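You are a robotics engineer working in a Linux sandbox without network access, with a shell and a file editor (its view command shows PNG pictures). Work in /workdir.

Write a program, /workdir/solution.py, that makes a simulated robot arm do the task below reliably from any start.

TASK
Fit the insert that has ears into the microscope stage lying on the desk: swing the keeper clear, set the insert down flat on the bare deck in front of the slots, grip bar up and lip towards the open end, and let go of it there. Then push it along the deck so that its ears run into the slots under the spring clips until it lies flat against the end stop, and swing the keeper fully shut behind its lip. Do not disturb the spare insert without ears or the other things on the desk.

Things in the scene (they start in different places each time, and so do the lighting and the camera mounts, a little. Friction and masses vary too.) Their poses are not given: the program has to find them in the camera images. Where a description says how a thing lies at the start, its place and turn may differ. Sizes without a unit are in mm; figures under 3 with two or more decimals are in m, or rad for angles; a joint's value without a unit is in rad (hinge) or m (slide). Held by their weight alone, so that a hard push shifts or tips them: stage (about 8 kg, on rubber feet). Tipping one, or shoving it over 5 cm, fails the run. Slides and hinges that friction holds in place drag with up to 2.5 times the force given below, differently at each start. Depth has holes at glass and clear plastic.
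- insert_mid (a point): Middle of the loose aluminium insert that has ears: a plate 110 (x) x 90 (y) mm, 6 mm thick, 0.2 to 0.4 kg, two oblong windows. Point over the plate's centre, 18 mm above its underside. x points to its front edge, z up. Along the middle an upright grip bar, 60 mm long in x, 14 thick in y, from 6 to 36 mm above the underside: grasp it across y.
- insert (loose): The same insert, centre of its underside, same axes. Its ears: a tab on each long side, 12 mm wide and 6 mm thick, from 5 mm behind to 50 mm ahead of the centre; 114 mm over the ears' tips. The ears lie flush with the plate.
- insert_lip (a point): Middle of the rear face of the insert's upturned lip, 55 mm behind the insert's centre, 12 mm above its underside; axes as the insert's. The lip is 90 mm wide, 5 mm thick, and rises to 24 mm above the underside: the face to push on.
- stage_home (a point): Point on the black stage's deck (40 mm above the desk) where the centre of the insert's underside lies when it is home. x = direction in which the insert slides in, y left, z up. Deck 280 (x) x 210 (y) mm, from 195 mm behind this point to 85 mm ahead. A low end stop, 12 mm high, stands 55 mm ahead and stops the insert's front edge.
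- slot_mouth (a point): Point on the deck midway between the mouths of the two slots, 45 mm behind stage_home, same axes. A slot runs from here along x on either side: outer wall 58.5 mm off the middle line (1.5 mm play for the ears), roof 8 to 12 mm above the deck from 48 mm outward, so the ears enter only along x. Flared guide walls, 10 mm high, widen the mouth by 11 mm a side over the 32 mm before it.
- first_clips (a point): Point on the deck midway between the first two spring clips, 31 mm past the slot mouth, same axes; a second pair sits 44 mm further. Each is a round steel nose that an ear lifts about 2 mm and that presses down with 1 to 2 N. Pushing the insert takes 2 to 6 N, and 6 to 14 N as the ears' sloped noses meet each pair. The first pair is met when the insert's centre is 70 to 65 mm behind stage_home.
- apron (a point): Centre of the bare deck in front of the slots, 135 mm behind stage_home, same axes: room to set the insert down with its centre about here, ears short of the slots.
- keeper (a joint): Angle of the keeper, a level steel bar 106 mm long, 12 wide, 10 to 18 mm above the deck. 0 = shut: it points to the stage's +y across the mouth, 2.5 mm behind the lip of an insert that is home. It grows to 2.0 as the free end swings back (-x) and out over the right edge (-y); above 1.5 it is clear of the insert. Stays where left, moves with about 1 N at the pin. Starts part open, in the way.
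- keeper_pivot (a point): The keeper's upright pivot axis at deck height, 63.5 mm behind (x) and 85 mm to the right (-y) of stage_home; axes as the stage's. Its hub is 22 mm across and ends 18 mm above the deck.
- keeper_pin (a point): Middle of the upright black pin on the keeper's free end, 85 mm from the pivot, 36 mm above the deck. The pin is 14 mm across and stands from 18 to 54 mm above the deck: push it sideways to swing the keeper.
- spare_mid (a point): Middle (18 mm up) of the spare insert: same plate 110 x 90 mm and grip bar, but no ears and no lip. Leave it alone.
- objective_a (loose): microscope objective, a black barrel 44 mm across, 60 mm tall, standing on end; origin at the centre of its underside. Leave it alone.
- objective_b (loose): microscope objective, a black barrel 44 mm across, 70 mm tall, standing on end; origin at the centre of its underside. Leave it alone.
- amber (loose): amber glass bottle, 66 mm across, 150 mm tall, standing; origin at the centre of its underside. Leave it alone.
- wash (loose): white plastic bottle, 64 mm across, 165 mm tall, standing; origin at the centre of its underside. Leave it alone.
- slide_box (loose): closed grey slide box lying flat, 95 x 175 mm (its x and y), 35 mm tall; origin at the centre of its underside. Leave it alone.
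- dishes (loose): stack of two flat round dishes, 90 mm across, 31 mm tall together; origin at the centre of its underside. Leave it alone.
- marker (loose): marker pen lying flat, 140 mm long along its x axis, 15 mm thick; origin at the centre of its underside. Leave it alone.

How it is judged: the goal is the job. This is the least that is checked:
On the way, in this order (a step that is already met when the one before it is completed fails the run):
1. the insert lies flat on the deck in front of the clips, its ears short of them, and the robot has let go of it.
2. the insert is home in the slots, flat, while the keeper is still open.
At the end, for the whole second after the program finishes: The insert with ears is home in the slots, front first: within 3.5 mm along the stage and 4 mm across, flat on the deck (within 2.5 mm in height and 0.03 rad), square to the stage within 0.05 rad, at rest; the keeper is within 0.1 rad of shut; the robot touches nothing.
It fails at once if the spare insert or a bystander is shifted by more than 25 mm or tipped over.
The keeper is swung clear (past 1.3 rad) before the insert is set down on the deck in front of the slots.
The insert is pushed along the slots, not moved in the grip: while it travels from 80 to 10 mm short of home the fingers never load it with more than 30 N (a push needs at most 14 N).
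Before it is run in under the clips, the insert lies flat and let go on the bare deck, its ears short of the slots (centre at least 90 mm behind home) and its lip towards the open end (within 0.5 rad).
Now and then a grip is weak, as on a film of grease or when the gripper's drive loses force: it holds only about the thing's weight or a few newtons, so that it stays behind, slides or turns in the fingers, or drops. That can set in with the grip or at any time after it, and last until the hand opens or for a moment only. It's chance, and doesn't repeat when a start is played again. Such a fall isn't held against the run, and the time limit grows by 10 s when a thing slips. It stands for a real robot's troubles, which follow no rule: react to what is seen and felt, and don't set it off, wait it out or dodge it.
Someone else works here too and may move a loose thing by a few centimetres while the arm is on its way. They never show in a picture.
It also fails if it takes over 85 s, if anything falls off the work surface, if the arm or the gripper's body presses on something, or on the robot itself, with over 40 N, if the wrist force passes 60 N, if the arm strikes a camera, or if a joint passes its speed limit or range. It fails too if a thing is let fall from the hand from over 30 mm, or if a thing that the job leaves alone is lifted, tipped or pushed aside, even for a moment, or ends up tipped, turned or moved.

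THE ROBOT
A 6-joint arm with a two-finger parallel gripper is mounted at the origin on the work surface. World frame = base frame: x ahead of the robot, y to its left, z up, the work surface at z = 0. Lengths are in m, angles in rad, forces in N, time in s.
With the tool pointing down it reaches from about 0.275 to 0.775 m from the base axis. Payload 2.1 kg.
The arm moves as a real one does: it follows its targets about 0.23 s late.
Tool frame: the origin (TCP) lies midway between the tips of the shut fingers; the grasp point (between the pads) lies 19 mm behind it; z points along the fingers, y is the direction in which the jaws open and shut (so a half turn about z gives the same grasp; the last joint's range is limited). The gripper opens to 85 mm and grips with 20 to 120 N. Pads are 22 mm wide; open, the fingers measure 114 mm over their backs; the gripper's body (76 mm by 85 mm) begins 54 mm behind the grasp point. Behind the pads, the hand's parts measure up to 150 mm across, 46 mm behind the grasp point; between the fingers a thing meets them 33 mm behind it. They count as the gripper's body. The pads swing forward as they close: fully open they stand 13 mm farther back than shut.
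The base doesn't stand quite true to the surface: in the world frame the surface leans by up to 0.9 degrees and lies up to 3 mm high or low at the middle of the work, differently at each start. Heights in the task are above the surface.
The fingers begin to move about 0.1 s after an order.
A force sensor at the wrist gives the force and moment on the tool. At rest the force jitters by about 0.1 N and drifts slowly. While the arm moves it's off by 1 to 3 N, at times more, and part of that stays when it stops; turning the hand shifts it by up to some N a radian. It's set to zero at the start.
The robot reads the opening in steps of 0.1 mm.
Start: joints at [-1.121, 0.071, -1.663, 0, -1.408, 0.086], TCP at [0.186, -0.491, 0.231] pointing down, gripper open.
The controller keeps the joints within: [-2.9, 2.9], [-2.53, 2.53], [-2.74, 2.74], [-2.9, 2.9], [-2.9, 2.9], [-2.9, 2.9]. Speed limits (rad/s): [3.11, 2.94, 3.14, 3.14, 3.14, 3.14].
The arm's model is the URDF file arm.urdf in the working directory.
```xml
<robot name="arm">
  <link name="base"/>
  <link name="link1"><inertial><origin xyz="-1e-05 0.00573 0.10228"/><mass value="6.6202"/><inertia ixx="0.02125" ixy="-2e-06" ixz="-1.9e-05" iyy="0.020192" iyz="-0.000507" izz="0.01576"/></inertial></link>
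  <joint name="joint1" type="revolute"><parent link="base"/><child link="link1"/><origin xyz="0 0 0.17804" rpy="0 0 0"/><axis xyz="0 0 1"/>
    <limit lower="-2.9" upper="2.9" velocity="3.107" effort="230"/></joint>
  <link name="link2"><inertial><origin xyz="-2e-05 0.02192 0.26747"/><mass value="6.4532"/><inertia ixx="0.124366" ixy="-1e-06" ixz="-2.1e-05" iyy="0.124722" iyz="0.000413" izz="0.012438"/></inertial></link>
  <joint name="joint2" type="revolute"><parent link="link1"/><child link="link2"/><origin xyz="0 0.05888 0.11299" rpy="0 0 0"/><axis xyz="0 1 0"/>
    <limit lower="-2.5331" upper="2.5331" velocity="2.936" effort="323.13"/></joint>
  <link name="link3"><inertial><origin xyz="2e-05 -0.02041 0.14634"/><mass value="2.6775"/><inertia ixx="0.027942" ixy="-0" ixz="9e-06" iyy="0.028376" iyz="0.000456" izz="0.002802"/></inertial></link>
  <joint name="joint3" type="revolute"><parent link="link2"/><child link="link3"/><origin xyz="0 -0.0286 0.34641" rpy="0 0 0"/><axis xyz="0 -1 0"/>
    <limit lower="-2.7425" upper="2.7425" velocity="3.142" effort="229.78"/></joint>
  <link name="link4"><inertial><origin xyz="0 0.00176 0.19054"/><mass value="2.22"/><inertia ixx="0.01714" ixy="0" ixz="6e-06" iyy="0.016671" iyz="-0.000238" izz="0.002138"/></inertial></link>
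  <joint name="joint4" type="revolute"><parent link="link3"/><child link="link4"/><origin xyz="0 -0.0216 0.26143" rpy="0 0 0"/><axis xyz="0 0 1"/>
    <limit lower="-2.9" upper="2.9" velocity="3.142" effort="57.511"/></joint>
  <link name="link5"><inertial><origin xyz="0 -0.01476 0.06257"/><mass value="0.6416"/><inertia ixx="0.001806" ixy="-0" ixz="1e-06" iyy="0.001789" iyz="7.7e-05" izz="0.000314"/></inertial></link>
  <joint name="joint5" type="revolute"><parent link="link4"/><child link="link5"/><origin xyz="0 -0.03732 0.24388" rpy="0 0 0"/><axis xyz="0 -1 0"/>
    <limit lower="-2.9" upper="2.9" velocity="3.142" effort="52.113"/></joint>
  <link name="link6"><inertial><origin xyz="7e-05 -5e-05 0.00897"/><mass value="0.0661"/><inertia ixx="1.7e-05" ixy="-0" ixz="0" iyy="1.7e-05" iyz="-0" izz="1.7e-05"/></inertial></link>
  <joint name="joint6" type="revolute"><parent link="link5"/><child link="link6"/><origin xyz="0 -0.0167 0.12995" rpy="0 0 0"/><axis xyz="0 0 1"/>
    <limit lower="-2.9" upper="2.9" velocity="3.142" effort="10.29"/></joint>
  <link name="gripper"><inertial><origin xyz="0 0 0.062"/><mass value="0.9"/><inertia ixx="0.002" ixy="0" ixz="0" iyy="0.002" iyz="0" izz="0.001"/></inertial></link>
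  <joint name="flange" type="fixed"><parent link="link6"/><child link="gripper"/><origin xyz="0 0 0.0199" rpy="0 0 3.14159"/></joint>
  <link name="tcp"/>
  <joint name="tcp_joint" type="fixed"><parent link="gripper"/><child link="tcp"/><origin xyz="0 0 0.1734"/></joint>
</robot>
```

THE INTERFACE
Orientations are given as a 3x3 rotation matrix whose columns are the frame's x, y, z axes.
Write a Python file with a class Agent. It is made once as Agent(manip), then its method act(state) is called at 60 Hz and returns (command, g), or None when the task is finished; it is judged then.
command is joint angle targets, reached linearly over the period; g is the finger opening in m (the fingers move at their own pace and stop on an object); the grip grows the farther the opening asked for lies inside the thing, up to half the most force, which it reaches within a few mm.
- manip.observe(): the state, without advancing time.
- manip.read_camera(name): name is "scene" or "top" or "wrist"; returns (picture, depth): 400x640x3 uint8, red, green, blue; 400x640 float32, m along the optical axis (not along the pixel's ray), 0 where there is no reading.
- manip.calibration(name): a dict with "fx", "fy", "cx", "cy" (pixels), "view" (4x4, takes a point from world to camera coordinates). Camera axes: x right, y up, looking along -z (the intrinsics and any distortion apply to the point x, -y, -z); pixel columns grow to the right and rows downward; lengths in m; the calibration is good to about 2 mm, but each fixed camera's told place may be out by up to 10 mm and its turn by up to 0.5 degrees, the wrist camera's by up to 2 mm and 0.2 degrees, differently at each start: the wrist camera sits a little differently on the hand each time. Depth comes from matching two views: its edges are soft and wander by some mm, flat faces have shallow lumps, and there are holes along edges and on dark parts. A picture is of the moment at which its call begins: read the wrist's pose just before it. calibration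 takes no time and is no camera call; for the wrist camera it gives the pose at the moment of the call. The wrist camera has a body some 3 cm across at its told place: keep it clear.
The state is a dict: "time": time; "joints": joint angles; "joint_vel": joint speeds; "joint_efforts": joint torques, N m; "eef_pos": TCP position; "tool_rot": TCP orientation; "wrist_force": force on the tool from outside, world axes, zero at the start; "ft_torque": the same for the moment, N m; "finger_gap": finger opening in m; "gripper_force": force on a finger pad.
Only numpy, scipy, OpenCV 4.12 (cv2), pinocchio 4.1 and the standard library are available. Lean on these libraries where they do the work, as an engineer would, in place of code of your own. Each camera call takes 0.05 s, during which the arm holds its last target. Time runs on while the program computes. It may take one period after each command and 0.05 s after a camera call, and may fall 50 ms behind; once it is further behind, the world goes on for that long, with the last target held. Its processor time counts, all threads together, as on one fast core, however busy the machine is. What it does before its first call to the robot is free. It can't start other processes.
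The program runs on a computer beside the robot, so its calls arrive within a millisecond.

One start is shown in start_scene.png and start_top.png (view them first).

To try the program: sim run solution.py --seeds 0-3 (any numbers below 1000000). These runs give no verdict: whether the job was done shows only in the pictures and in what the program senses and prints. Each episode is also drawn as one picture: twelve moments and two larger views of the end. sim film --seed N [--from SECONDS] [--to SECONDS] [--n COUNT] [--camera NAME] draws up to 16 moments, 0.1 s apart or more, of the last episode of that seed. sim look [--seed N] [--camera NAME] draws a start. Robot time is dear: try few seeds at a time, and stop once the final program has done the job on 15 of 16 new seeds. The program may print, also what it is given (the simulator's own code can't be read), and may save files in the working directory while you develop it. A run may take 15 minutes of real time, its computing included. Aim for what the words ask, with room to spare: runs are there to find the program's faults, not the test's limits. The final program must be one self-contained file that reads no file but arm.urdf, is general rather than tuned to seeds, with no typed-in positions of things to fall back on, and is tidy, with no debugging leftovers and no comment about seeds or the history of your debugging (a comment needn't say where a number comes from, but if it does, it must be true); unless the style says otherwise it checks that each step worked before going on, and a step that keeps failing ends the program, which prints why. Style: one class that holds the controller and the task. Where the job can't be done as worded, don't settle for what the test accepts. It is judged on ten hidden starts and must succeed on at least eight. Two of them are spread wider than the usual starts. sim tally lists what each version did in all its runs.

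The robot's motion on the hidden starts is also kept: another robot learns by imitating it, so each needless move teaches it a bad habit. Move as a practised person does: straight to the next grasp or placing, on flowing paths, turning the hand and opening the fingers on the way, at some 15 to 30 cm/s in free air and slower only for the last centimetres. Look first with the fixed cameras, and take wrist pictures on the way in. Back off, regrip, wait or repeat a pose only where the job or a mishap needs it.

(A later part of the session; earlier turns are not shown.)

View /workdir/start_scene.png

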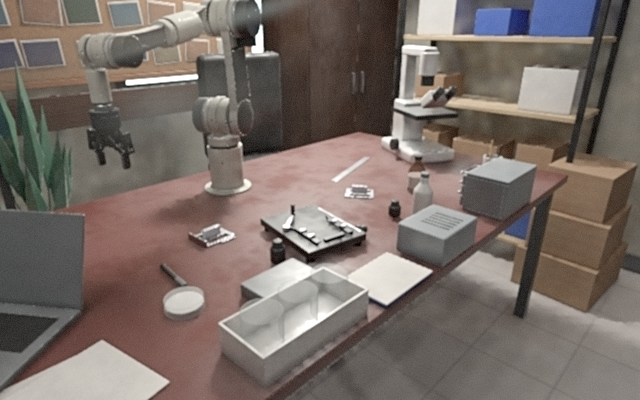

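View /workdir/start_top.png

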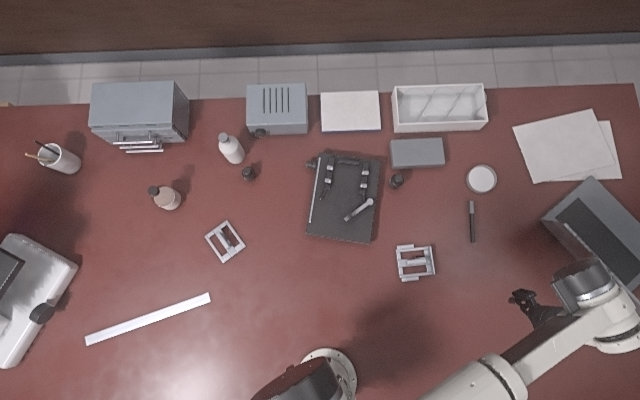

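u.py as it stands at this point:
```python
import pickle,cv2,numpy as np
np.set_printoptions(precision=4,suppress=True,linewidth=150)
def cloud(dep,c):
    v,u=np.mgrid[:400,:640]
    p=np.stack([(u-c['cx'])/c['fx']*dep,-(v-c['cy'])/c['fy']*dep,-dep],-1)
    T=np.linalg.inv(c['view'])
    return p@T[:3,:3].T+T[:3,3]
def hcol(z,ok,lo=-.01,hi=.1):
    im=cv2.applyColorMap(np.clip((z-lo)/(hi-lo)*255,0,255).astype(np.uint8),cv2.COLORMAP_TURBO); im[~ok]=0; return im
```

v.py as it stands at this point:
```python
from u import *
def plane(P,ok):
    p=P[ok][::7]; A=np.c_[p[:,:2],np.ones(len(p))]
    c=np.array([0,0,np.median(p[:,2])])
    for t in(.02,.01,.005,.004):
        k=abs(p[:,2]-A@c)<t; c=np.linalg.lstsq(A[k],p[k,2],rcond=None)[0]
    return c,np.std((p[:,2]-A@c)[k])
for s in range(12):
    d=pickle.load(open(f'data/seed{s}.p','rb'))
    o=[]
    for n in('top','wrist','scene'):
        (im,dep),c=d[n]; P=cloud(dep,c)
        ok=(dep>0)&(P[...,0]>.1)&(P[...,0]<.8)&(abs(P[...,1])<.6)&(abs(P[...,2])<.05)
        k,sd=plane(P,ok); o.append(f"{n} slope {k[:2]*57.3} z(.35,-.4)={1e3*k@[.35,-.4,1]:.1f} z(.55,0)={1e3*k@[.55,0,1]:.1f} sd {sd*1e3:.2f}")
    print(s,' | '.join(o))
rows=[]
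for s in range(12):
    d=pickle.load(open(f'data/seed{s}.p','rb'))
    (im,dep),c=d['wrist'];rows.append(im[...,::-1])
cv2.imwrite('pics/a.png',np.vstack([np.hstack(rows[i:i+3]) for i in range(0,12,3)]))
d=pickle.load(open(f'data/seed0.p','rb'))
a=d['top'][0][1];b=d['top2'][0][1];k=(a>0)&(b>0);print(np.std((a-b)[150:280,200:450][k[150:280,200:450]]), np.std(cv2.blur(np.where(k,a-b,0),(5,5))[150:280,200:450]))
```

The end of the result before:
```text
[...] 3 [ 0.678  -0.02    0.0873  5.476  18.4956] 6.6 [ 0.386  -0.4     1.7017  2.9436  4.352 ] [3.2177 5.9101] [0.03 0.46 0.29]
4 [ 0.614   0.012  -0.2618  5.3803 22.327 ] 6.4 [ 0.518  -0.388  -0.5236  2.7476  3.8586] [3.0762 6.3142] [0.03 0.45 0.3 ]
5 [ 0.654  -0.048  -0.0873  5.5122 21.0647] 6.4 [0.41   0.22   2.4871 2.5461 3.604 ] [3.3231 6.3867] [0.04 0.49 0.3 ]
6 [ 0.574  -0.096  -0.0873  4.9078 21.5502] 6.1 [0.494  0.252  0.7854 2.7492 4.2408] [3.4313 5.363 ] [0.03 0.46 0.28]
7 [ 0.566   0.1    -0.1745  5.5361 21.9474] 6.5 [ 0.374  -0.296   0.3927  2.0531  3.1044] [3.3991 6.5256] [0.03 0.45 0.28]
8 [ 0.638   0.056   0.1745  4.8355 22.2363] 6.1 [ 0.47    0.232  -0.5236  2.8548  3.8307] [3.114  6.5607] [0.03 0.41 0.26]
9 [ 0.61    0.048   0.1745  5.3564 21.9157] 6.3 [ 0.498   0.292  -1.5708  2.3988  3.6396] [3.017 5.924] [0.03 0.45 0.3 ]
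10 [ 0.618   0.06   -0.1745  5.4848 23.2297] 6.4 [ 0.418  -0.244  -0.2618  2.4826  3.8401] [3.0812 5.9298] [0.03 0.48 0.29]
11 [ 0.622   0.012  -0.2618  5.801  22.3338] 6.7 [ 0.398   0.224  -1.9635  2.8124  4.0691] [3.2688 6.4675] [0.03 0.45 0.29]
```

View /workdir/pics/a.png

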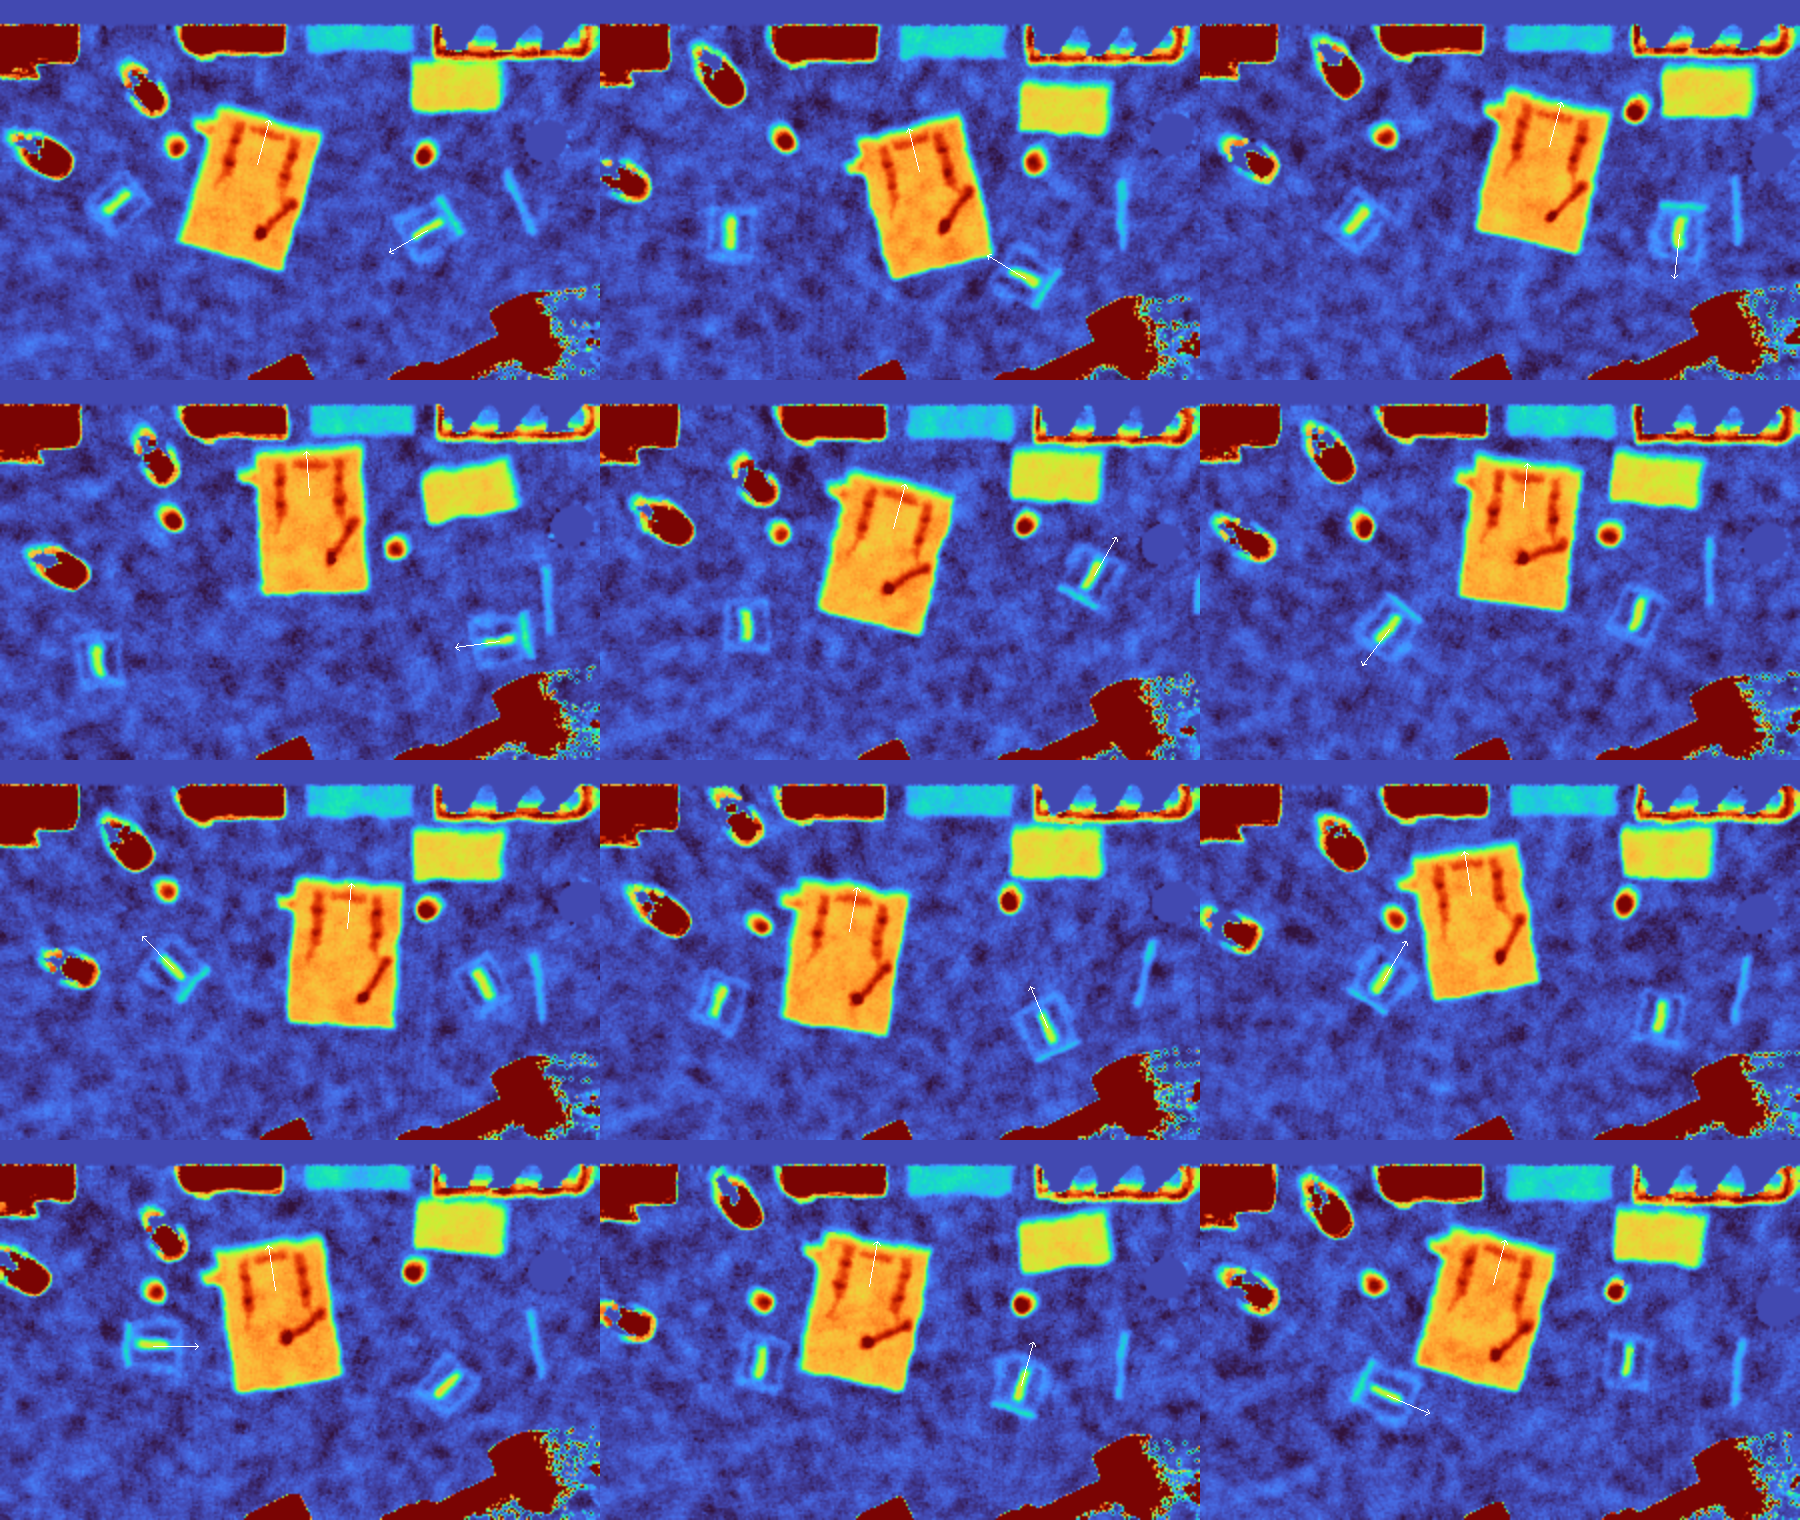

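```bash
cd /workdir; cat > ex.py <<'E'
import numpy as np, pickle, pinocchio as pin
class Agent:
    def __init__(s,m):
        s.m=m; s.mod=pin.buildModelFromUrdf('arm.urdf'); s.d=s.mod.createData(); s.f=s.mod.getFrameId('tcp'); s.gen=s.run(); s.log=[]; s.pics=[]; s.g=.085
    def ik(s,v):
        R=pin.rpy.rpyToMatrix(np.pi,0,v[3])
        for _ in range(3):
            J=pin.computeFrameJacobian(s.mod,s.d,s.q,s.f,pin.LOCAL_WORLD_ALIGNED); pin.framesForwardKinematics(s.mod,s.d,s.q); M=s.d.oMf[s.f]
            s.q=s.q+np.linalg.solve(J,np.r_[v[:3]-M.translation,pin.log3(R@M.rotation.T)])
    def pic(s):
        st=s.m.observe(); c=s.m.calibration('wrist'); s.pics.append((st,c,s.m.read_camera('wrist')))
    def go(s,v,T,pics=(),wait=.5,timed=False):
        a=s.v.copy(); v=np.array(v); pics=list(pics); t0=s.st['time']; t=0
        while t<T+wait:
            if pics and t>pics[0]: pics.pop(0); s.pic()
            t=s.m.observe()['time']-t0+1/60 if timed else t+1/60
            u=min(t/T,1); s.v=a+(v-a)*u**3*(10-15*u+6*u*u); s.ik(s.v); yield
    def run(s):
        s.q=s.st['joints'].copy(); s.v=np.r_[s.st['eef_pos'],-1.208]
        s.g=0
        yield from s.go([.46,.11,.19,-.26],3,(1.2,1.8,2.4,3.4))
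        yield from s.go([.55,.09,.11,-.26],1,(1.4,))
        s.g=.045
        yield from s.go([.45,-.256,.13,2.09],2.4,(1,1.4,1.8,2.8),timed=True)
        yield from s.go([.45,-.256,.06,2.09],1,(1.4,))
        s.g=0
        yield from s.go([.35,-.1,.06,1],1.2)
        yield from s.go([.35,-.1,.012,1],1)
        z=.012
        while s.st['wrist_force'][2]<12 and z>-.01:
            z-=.004/60; s.v[2]=z; s.ik(s.v); yield
        yield from s.go([.35,-.1,.03,1],.6,(1.,))
        pickle.dump((s.log,s.pics),open('data/ex.p','wb'))
    def act(s,st):
        s.st=st
        try: next(s.gen)
        except StopIteration: return None
        s.log.append((st,s.v.copy(),s.g,s.q.copy())); return s.q,s.g
E
sim run ex.py --seeds 0-0
cat > v.py <<'E'
from u import *
log,pics=pickle.load(open('data/ex.p','rb'))
for i,(st,v,g,q) in enumerate(log):
    if (55<i<125 and i%2==0) or i%12==0 or i>len(log)-110 and i%3==0:
        p=log[i-1][0]
        print(f"{st['time']:.3f}",v[:3]*1e3,st['eef_pos']*1e3,f"v={np.linalg.norm(st['eef_pos']-p['eef_pos'])/(st['time']-p['time']):.3f}",st['wrist_force'].round(1),f"{st['finger_gap']*1e3:.1f} {st['gripper_force']:.1f}")
rows=[]
for st,c,(im,dep) in pics:
    P=cloud(dep,c); rows.append(np.hstack([im[...,::-1],hcol(P[...,2],dep>0)]))
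cv2.imwrite('pics/a.png',np.vstack(rows[1:5]));cv2.imwrite('pics/b.png',np.vstack(rows[6:10]))
E
sed -i 's/precision=4/precision=3/' u.py; python v.py
```

View /workdir/pics/a.png

View /workdir/pics/b.png

```text
seed 0: ran (18.23 s)
  peaks (forces smoothed over 0.04 s; joint_speed as a share of its limit): {'wrist_N': 21.33, 'joint_speed': 0.73}
seed 0 drawn, picture: /workdir/pics/film_13_0.png
1 run
0.000 [ 186.272 -490.644  231.038] [ 186.271 -490.645  231.038] v=-0.028 [0. 0. 0.] 85.4 0.0
0.200 [ 187.194 -488.62   230.899] [ 186.282 -490.656  231.194] v=0.003 [-0.3  0.1  0. ] 73.2 0.0
0.400 [ 192.162 -477.719  230.155] [ 187.013 -488.471  230.803] v=0.028 [-0.8 -0.4  0.5] 43.9 0.0
0.600 [ 203.318 -453.24   228.482] [ 191.762 -478.288  229.97 ] v=0.085 [-1.1 -0.4 -0.3] 12.2 0.0
0.800 [ 221.398 -413.566  225.771] [ 202.435 -455.504  228.643] v=0.162 [-1.1  0.  -1.1] 0.0 0.0
0.933 [ 237.135 -379.035  223.412] [ 213.251 -432.343  227.28 ] v=0.216 [-0.7 -1.  -1.9] 0.0 0.0
0.967 [ 241.487 -369.486  222.76 ] [ 216.436 -425.53   226.867] v=0.229 [-2.1 -1.3 -1.5] 0.0 0.0
1.000 [ 245.992 -359.599  222.084] [ 219.795 -418.31   226.423] v=0.242 [-0.2  0.  -1.2] 0.0 0.0
1.033 [ 250.644 -349.392  221.387] [ 223.353 -410.692  225.96 ] v=0.257 [-0.1  0.8  1.3] 0.0 0.0
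1.067 [ 255.434 -338.881  220.669] [ 227.096 -402.693  225.47 ] v=0.268 [-0.9  1.9 -0.1] 0.0 0.0
1.100 [ 260.354 -328.084  219.931] [ 231.049 -394.345  224.955] v=0.280 [-0.3 -0.3 -0.6] 0.0 0.0
1.133 [ 265.395 -317.023  219.175] [ 235.21  -385.667  224.422] v=0.293 [ 0.3  0.9 -0.6] 0.0 0.0
1.167 [ 270.548 -305.715  218.403] [ 239.57  -376.66   223.858] v=0.303 [ 0.3 -0.6 -1.2] 0.0 0.0
1.200 [ 275.804 -294.184  217.615] [ 244.074 -367.284  223.275] v=0.315 [ 1.1  1.3 -0.8] 0.0 0.0
1.283 [ 281.151 -282.45   216.813] [ 255.748 -342.315  221.733] v=0.337 [-2.3  0.8  0.3] 0.0 0.0
1.317 [ 286.581 -270.536  215.999] [ 260.21  -332.704  221.232] v=0.309 [-2.3  1.  -1.2] 0.0 0.0
1.350 [ 292.082 -258.464  215.174] [ 264.225 -324.033  220.857] v=0.280 [-1.3  2.1 -2.6] 0.0 0.0
1.383 [ 297.644 -246.259  214.341] [ 268.041 -315.757  220.407] v=0.274 [0.5 2.3 0.3] 0.0 0.0
1.417 [ 303.257 -233.943  213.499] [ 271.924 -307.257  219.785] v=0.284 [-1.6 -0.4 -1.8] 0.0 0.0
1.450 [ 308.908 -221.542  212.652] [ 276.032 -298.179  218.994] v=0.305 [-0.9 -2.6 -0.3] 0.0 0.0
1.483 [ 314.588 -209.079  211.8  ] [ 280.46  -288.439  218.122] v=0.329 [-0.   0.3  0.8] 0.0 0.0
1.517 [ 320.285 -196.579  210.946] [ 285.221 -278.089  217.258] v=0.347 [ 0.3  1.5 -0.6] 0.0 0.0
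1.550 [ 325.987 -184.066  210.091] [ 290.282 -267.234  216.439] v=0.363 [-1.2  1.2  0.4] 0.0 0.0
1.583 [ 331.683 -171.566  209.237] [ 295.578 -255.983  215.672] v=0.378 [-1.1  1.2  0.6] 0.0 0.0
1.617 [ 337.363 -159.103  208.386] [ 301.043 -244.419  214.932] v=0.386 [-1.3  1.7  1.3] 0.0 0.0
1.650 [ 343.015 -146.702  207.539] [ 306.629 -232.622  214.211] v=0.393 [-0.2  1.2  1.8] 0.0 0.0
1.683 [ 348.627 -134.386  206.697] [ 312.28  -220.637  213.467] v=0.401 [-1.3 -0.5 -0.7] 0.0 0.0
1.717 [ 354.189 -122.181  205.863] [ 317.923 -208.512  212.71 ] v=0.402 [ 0.2  2.5 -0.5] 0.0 0.0
1.750 [ 359.691 -110.109  205.038] [ 323.472 -196.253  211.917] v=0.404 [-1.2  1.6 -0.6] 0.0 0.0
1.783 [365.12  -98.195 204.224] [ 328.965 -183.942  211.111] v=0.407 [-3.8  1.3 -0.9] 0.0 0.0
1.817 [370.468 -86.461 203.423] [ 334.586 -171.682  210.291] v=0.404 [-1.4  0.8 -1.6] 0.0 0.0
1.850 [375.723 -74.93  202.635] [ 340.221 -159.455  209.457] v=0.404 [ 0.6 -0.8 -1. ] 0.0 0.0
1.933 [380.876 -63.623 201.862] [ 353.94  -129.109  207.512] v=0.400 [1.6 0.4 0.7] 0.0 0.0
1.967 [385.917 -52.561 201.107] [ 358.846 -117.453  206.504] v=0.372 [ 1.6 -0.6 -0.7] 0.0 0.0
2.000 [390.837 -41.764 200.369] [ 363.098 -106.942  205.548] v=0.330 [-0.3  0.7  0. ] 0.0 0.0
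2.033 [395.627 -31.253 199.651] [366.919 -97.484 204.733] v=0.302 [0.9 1.1 0.1] 0.0 0.0
2.067 [400.279 -21.046 198.953] [370.724 -88.496 204.053] v=0.292 [-0.8 -1.1 -0.9] 0.0 0.0
2.100 [404.785 -11.159 198.278] [374.711 -79.514 203.475] v=0.296 [-1.7 -0.1  1.2] 0.0 0.0
2.133 [409.136  -1.61  197.626] [378.91  -70.303 202.936] v=0.308 [-2.  0.  1.] 0.0 0.0
2.167 [413.327   7.586 196.997] [383.272 -60.83  202.391] v=0.315 [-2.  -0.2 -1. ] 0.0 0.0
2.300 [428.363  40.578 194.743] [400.869 -21.913 199.83 ] v=0.316 [-1.   1.9  1.3] 0.0 0.0
2.500 [445.289  77.72  192.205] [424.041  30.833 195.974] v=0.258 [-1.8 -0.  -1. ] 0.0 0.0
2.750 [455.328  99.748 190.7  ] [442.992  74.48  192.531] v=0.135 [-0.4  1.1 -1.5] 0.0 0.0
2.950 [459.431 108.752 190.085] [453.281  95.18  191.278] v=0.092 [-0.4  0.2  0.7] 0.0 0.0
3.150 [460. 110. 190.] [458.208 106.091 190.177] v=0.035 [-1.  -0.3 -0.6] 0.0 0.0
3.350 [460. 110. 190.] [459.685 109.098 190.212] v=0.007 [-1.5 -0.6  0.1] 0.0 0.0
3.550 [460. 110. 190.] [459.962 109.697 190.182] v=0.002 [-1.6 -0.3 -0.1] 0.0 0.0
3.800 [460.77  109.829 189.315] [459.989 109.937 190.045] v=0.000 [-1.6 -0.3 -0.2] 0.0 0.0
4.000 [474.677 106.738 176.954] [461.471 110.207 189.127] v=0.029 [-2.5  0.4  0.1] 0.0 0.0
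4.200 [505. 100. 150.] [474.436 107.562 178.403] v=0.138 [-0.7 -1.1  1.3] 0.0 0.0
4.400 [535.323  93.262 123.046] [501.166 101.415 154.08 ] v=0.208 [-2.6  0.4 -0.1] 0.0 0.0
4.600 [549.23   90.171 110.685] [529.358  94.566 127.153] v=0.170 [-0.3  0.3 -0.3] 0.0 0.0
4.800 [550.  90. 110.] [544.857  90.665 112.156] v=0.055 [-1.5 -0.6 -1.1] 0.0 0.0
5.000 [550.  90. 110.] [549.274  90.367 111.129] v=0.010 [-1.2 -0.4 -0.3] 0.0 0.0
5.250 [550.  90. 110.] [549.978  90.212 110.53 ] v=0.004 [-1.6 -0.8  0.1] 0.0 0.0
5.450 [549.604  88.628 110.079] [549.988  90.067 110.165] v=0.001 [-1.5 -0.3 -0. ] 8.4 0.0
5.650 [546.838  79.061 110.632] [549.966  88.594 110.019] v=0.020 [-1.7  0.   0.3] 38.3 0.0
5.850 [540.366  56.666 111.927] [547.133  79.771 110.231] v=0.070 [-0.8 -0.3 -0.5] 45.0 0.0
6.050 [530.028  20.898 113.994] [541.353  59.301 111.49 ] v=0.138 [-1.2  0.2  0.2] 45.0 0.0
6.250 [516.56  -25.701 116.688] [531.955  25.722 113.599] v=0.204 [-3.1 -1.2  0.5] 45.0 0.0
6.500 [497.395 -92.015 120.521] [516.923 -29.381 117.018] v=0.264 [-4.5 -1.6 -1.4] 45.0 0.0
6.750 [ 478.671 -156.798  124.266] [497.801 -96.925 121.109] v=0.280 [-1.5 -2.9 -0. ] 45.0 0.0
6.950 [ 466.123 -200.215  126.775] [ 482.931 -146.856  123.636] v=0.267 [-1.9 -2.2  1.1] 45.0 0.0
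7.200 [ 455.373 -237.409  128.925] [ 466.49  -201.633  127.087] v=0.179 [-1.8 -2.7  0.5] 45.0 0.0
7.400 [ 451.153 -252.011  129.769] [ 457.471 -231.509  128.67 ] v=0.131 [-1.1 -1.9  1.6] 45.0 0.0
7.600 [ 450.021 -255.929  129.996] [ 452.124 -248.897  129.539] v=0.059 [-0.3 -2.1 -0.9] 45.0 0.0
7.800 [ 450. -256.  130.] [ 450.285 -254.876  129.947] v=0.012 [-0.2 -1.8 -0.2] 45.0 0.0
8.000 [ 450. -256.  130.] [ 450.153 -255.676  130.046] v=0.002 [-0.4 -2.3 -0.1] 45.0 0.0
8.250 [ 450.    -256.     129.644] [ 450.052 -255.925  130.018] v=0.001 [-0.2 -2.3  0. ] 45.0 0.0
8.450 [ 450.    -256.     120.078] [ 450.068 -256.035  129.624] v=0.009 [-0.9 -2.2  0.4] 45.0 0.0
8.650 [ 450.    -256.      97.186] [ 450.517 -256.274  121.003] v=0.077 [-0.6 -4.2 -0.6] 45.0 0.0
8.850 [ 450.    -256.      73.007] [ 450.122 -256.11    99.936] v=0.121 [-1.6 -1.8 -1. ] 45.0 0.0
9.050 [ 450.    -256.      60.926] [ 449.752 -255.954   76.776] v=0.100 [-1.5 -3.3  0. ] 45.0 0.0
9.250 [ 450. -256.   60.] [ 449.718 -255.943   63.637] v=0.035 [-0.4 -2.5 -0. ] 45.0 0.0
9.450 [ 450. -256.   60.] [ 450.14  -256.135   60.972] v=0.004 [-0.4 -2.3  0. ] 45.0 0.0
9.700 [ 450. -256.   60.] [ 450.103 -256.116   60.309] v=0.002 [-0.4 -2.7 -0.1] 45.0 0.0
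9.900 [ 447.848 -252.643   60.   ] [ 450.013 -256.025   60.077] v=0.002 [-0.5 -2.6 -0.1] 39.1 0.0
10.100 [ 432.949 -229.401   60.   ] [ 446.612 -252.29    58.78 ] v=0.059 [ 0.8 -2.7  0. ] 9.2 0.0
10.300 [ 405.198 -186.108   60.   ] [ 433.397 -231.569   58.754] v=0.180 [-0.  -3.8  0.8] 0.0 0.0
10.500 [ 375.267 -139.416   60.   ] [ 408.783 -191.945   59.678] v=0.265 [-0.2 -3.7  1.9] 0.0 0.0
10.700 [ 355.374 -108.384   60.   ] [ 381.272 -147.173   60.692] v=0.247 [ 0.8 -3.4  2.8] 0.0 0.0
10.900 [ 350.021 -100.032   60.   ] [ 360.763 -114.857   60.914] v=0.136 [-0.4 -2.5 -0.6] 0.0 0.0
11.100 [ 350. -100.   60.] [ 352.469 -102.61    60.467] v=0.033 [-1.7 -2.5 -0.6] 0.0 0.0
11.300 [ 350. -100.   60.] [ 350.329 -100.637   59.784] v=0.007 [-2.1 -2.1 -0.2] 0.0 0.0
11.500 [ 350.    -100.      59.944] [ 349.976 -100.232   59.782] v=0.002 [-1.8 -1.7 -0.7] 0.0 0.0
11.700 [ 350.    -100.      55.031] [ 349.882 -100.032   59.781] v=0.003 [-1.7 -1.9 -0.3] 0.0 0.0
11.900 [ 350.   -100.     40.47] [ 350.449 -100.044   55.625] v=0.044 [-0.7 -2.1  0.1] 0.0 0.0
12.100 [ 350.    -100.      23.288] [350.102 -99.982  42.134] v=0.081 [-1.4 -1.6 -0.4] 0.0 0.0
12.300 [ 350.    -100.      13.277] [349.723 -99.923  25.834] v=0.074 [-1.9 -1.3 -0.5] 0.0 0.0
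12.500 [ 350. -100.   12.] [349.631 -99.915  15.34 ] v=0.031 [-1.2 -0.9 -0.3] 0.0 0.0
12.700 [ 350. -100.   12.] [350.094 -99.985  12.754] v=0.004 [-1.4 -1.8 -0.1] 0.0 0.0
12.900 [ 350. -100.   12.] [ 350.187 -100.001   12.316] v=0.002 [-1.3 -1.4 -0.1] 0.0 0.0
13.100 [ 350.    -100.      11.467] [350.095 -99.986  12.094] v=0.001 [-1.1 -1.5 -0. ] 0.0 0.0
13.300 [ 350.    -100.      10.667] [350.044 -99.975  11.56 ] v=0.004 [-1.2 -1.9 -0.3] 0.0 0.0
13.500 [ 350.    -100.       9.867] [349.993 -99.971  10.765] v=0.004 [-1.9 -1.5 -0. ] 0.0 0.0
13.700 [ 350.    -100.       9.067] [350.002 -99.947   9.977] v=0.004 [-1.6 -1.8 -0.1] 0.0 0.0
13.900 [ 350.    -100.       8.267] [350.011 -99.948   9.185] v=0.004 [-1.8 -1.6  0.2] 0.0 0.0
14.100 [ 350.    -100.       7.467] [350.006 -99.981   8.39 ] v=0.004 [-1.8 -1.3  0.4] 0.0 0.0
14.300 [ 350.    -100.       6.667] [350.003 -99.98    7.589] v=0.004 [-1.7 -1.4  0.2] 0.0 0.0
14.500 [ 350.    -100.       5.867] [350.005 -99.979   6.79 ] v=0.004 [-1.6 -1.5  0.3] 0.0 0.0
14.700 [ 350.    -100.       5.067] [350.011 -99.979   5.994] v=0.004 [-1.6 -1.7 -0.3] 0.0 0.0
14.900 [ 350.    -100.       4.267] [350.012 -99.981   5.193] v=0.004 [-1.7 -1.9 -0.2] 0.0 0.0
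15.100 [ 350.    -100.       3.467] [350.007 -99.981   4.391] v=0.004 [-1.7 -1.5  0.2] 0.0 0.0
15.150 [ 350.    -100.       3.267] [350.003 -99.982   4.189] v=0.004 [-2.  -1.6 -0. ] 0.0 0.0
15.200 [ 350.    -100.       3.067] [350.005 -99.983   3.992] v=0.004 [-1.7 -1.9  0.1] 0.0 0.0
15.250 [ 350.    -100.       2.867] [350.003 -99.981   3.79 ] v=0.004 [-1.6 -1.7  0.1] 0.0 0.0
15.300 [ 350.    -100.       2.667] [350.006 -99.981   3.591] v=0.004 [-1.7 -1.9  0. ] 0.0 0.0
15.350 [ 350.    -100.       2.467] [350.007 -99.981   3.39 ] v=0.004 [-1.5 -2.  -0.1] 0.0 0.0
15.400 [ 350.    -100.       2.267] [350.008 -99.98    3.192] v=0.004 [-1.6 -2.   0.1] 0.0 0.0
15.450 [ 350.    -100.       2.067] [350.009 -99.979   2.991] v=0.004 [-1.5 -1.7  0.1] 0.0 0.0
15.500 [ 350.    -100.       1.867] [350.008 -99.98    2.791] v=0.004 [-1.7 -2.   0.1] 0.0 0.0
15.550 [ 350.    -100.       1.667] [350.007 -99.982   2.592] v=0.004 [-1.8 -2.2 -0.3] 0.0 0.0
15.600 [ 350.    -100.       1.467] [350.004 -99.979   2.388] v=0.004 [-1.4 -2.2 -0. ] 0.0 0.0
15.650 [ 350.    -100.       1.267] [350.004 -99.98    2.188] v=0.004 [-1.1 -2.2 -0.2] 0.0 0.0
15.700 [ 350.    -100.       1.067] [350.004 -99.98    1.99 ] v=0.004 [-1.3 -1.7 -0. ] 0.0 0.0
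15.750 [ 350.    -100.       0.867] [350.005 -99.983   1.825] v=0.002 [-1.9 -1.3  5.8] 0.0 3.0
15.800 [ 350.    -100.       0.846] [350.01  -99.999   1.785] v=0.001 [-2.8  0.4 15. ] 0.0 7.6
15.850 [ 350.    -100.       1.428] [350.016 -99.998   1.772] v=0.000 [-3.8  0.8 17.8] 0.0 8.9
15.900 [ 350.    -100.       3.031] [ 350.02  -100.004    1.755] v=0.000 [-4.5  1.4 21.4] 0.0 10.8
15.950 [ 350.    -100.       5.779] [ 350.029 -100.009    1.758] v=0.000 [-5.1  1.5 20.8] 0.0 10.5
16.000 [ 350.    -100.       9.514] [ 350.028 -100.005    1.772] v=0.001 [-4.6  1.2 18.8] 0.0 9.5
16.050 [ 350.    -100.      13.882] [ 349.975 -100.004    1.979] v=0.007 [-1.3 -2.1 -0.5] 0.0 0.0
16.100 [ 350.    -100.      18.417] [349.42  -99.916   2.852] v=0.028 [-0.9 -1.6 -0.5] 0.0 0.0
16.150 [ 350.    -100.      22.622] [348.628 -99.793   4.643] v=0.045 [-1.2 -1.5 -1.3] 0.0 0.0
16.200 [ 350.    -100.      26.059] [348.417 -99.757   7.591] v=0.066 [-1.7 -2.3 -1.3] 0.0 0.0
16.250 [ 350.    -100.      28.431] [348.816 -99.824  11.477] v=0.083 [-1.2 -2.6 -0.1] 0.0 0.0
16.300 [ 350.    -100.      29.663] [349.462 -99.921  15.74 ] v=0.086 [-1.3 -2.6 -0.4] 0.0 0.0
16.350 [ 350.    -100.      29.994] [ 350.056 -100.013   19.807] v=0.079 [-1.6 -2.6  0.1] 0.0 0.0
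16.400 [ 350. -100.   30.] [ 350.458 -100.077   23.238] v=0.063 [-2.5 -2.4  0.4] 0.0 0.0
16.450 [ 350. -100.   30.] [ 350.655 -100.104   25.809] v=0.045 [-2.  -2.1  0.1] 0.0 0.0
16.500 [ 350. -100.   30.] [ 350.643 -100.104   27.482] v=0.028 [-1.1 -1.4  0.1] 0.0 0.0
16.550 [ 350. -100.   30.] [ 350.458 -100.074   28.426] v=0.016 [-1.4 -1.4 -0.3] 0.0 0.0
16.600 [ 350. -100.   30.] [ 350.211 -100.039   28.901] v=0.009 [-1.5 -1.6 -0.2] 0.0 0.0
16.650 [ 350. -100.   30.] [ 349.996 -100.004   29.135] v=0.005 [-1.5 -1.4 -0.3] 0.0 0.0
16.700 [ 350. -100.   30.] [349.858 -99.981  29.277] v=0.003 [-1.7 -1.3 -0.4] 0.0 0.0
16.750 [ 350. -100.   30.] [349.783 -99.972  29.387] v=0.002 [-1.7 -1.3 -0.3] 0.0 0.0
16.850 [ 350. -100.   30.] [349.799 -99.974  29.606] v=0.002 [-1.4 -1.5 -0.3] 0.0 0.0
16.900 [ 350. -100.   30.] [349.827 -99.981  29.694] v=0.002 [-1.2 -1.5 -0.4] 0.0 0.0
```

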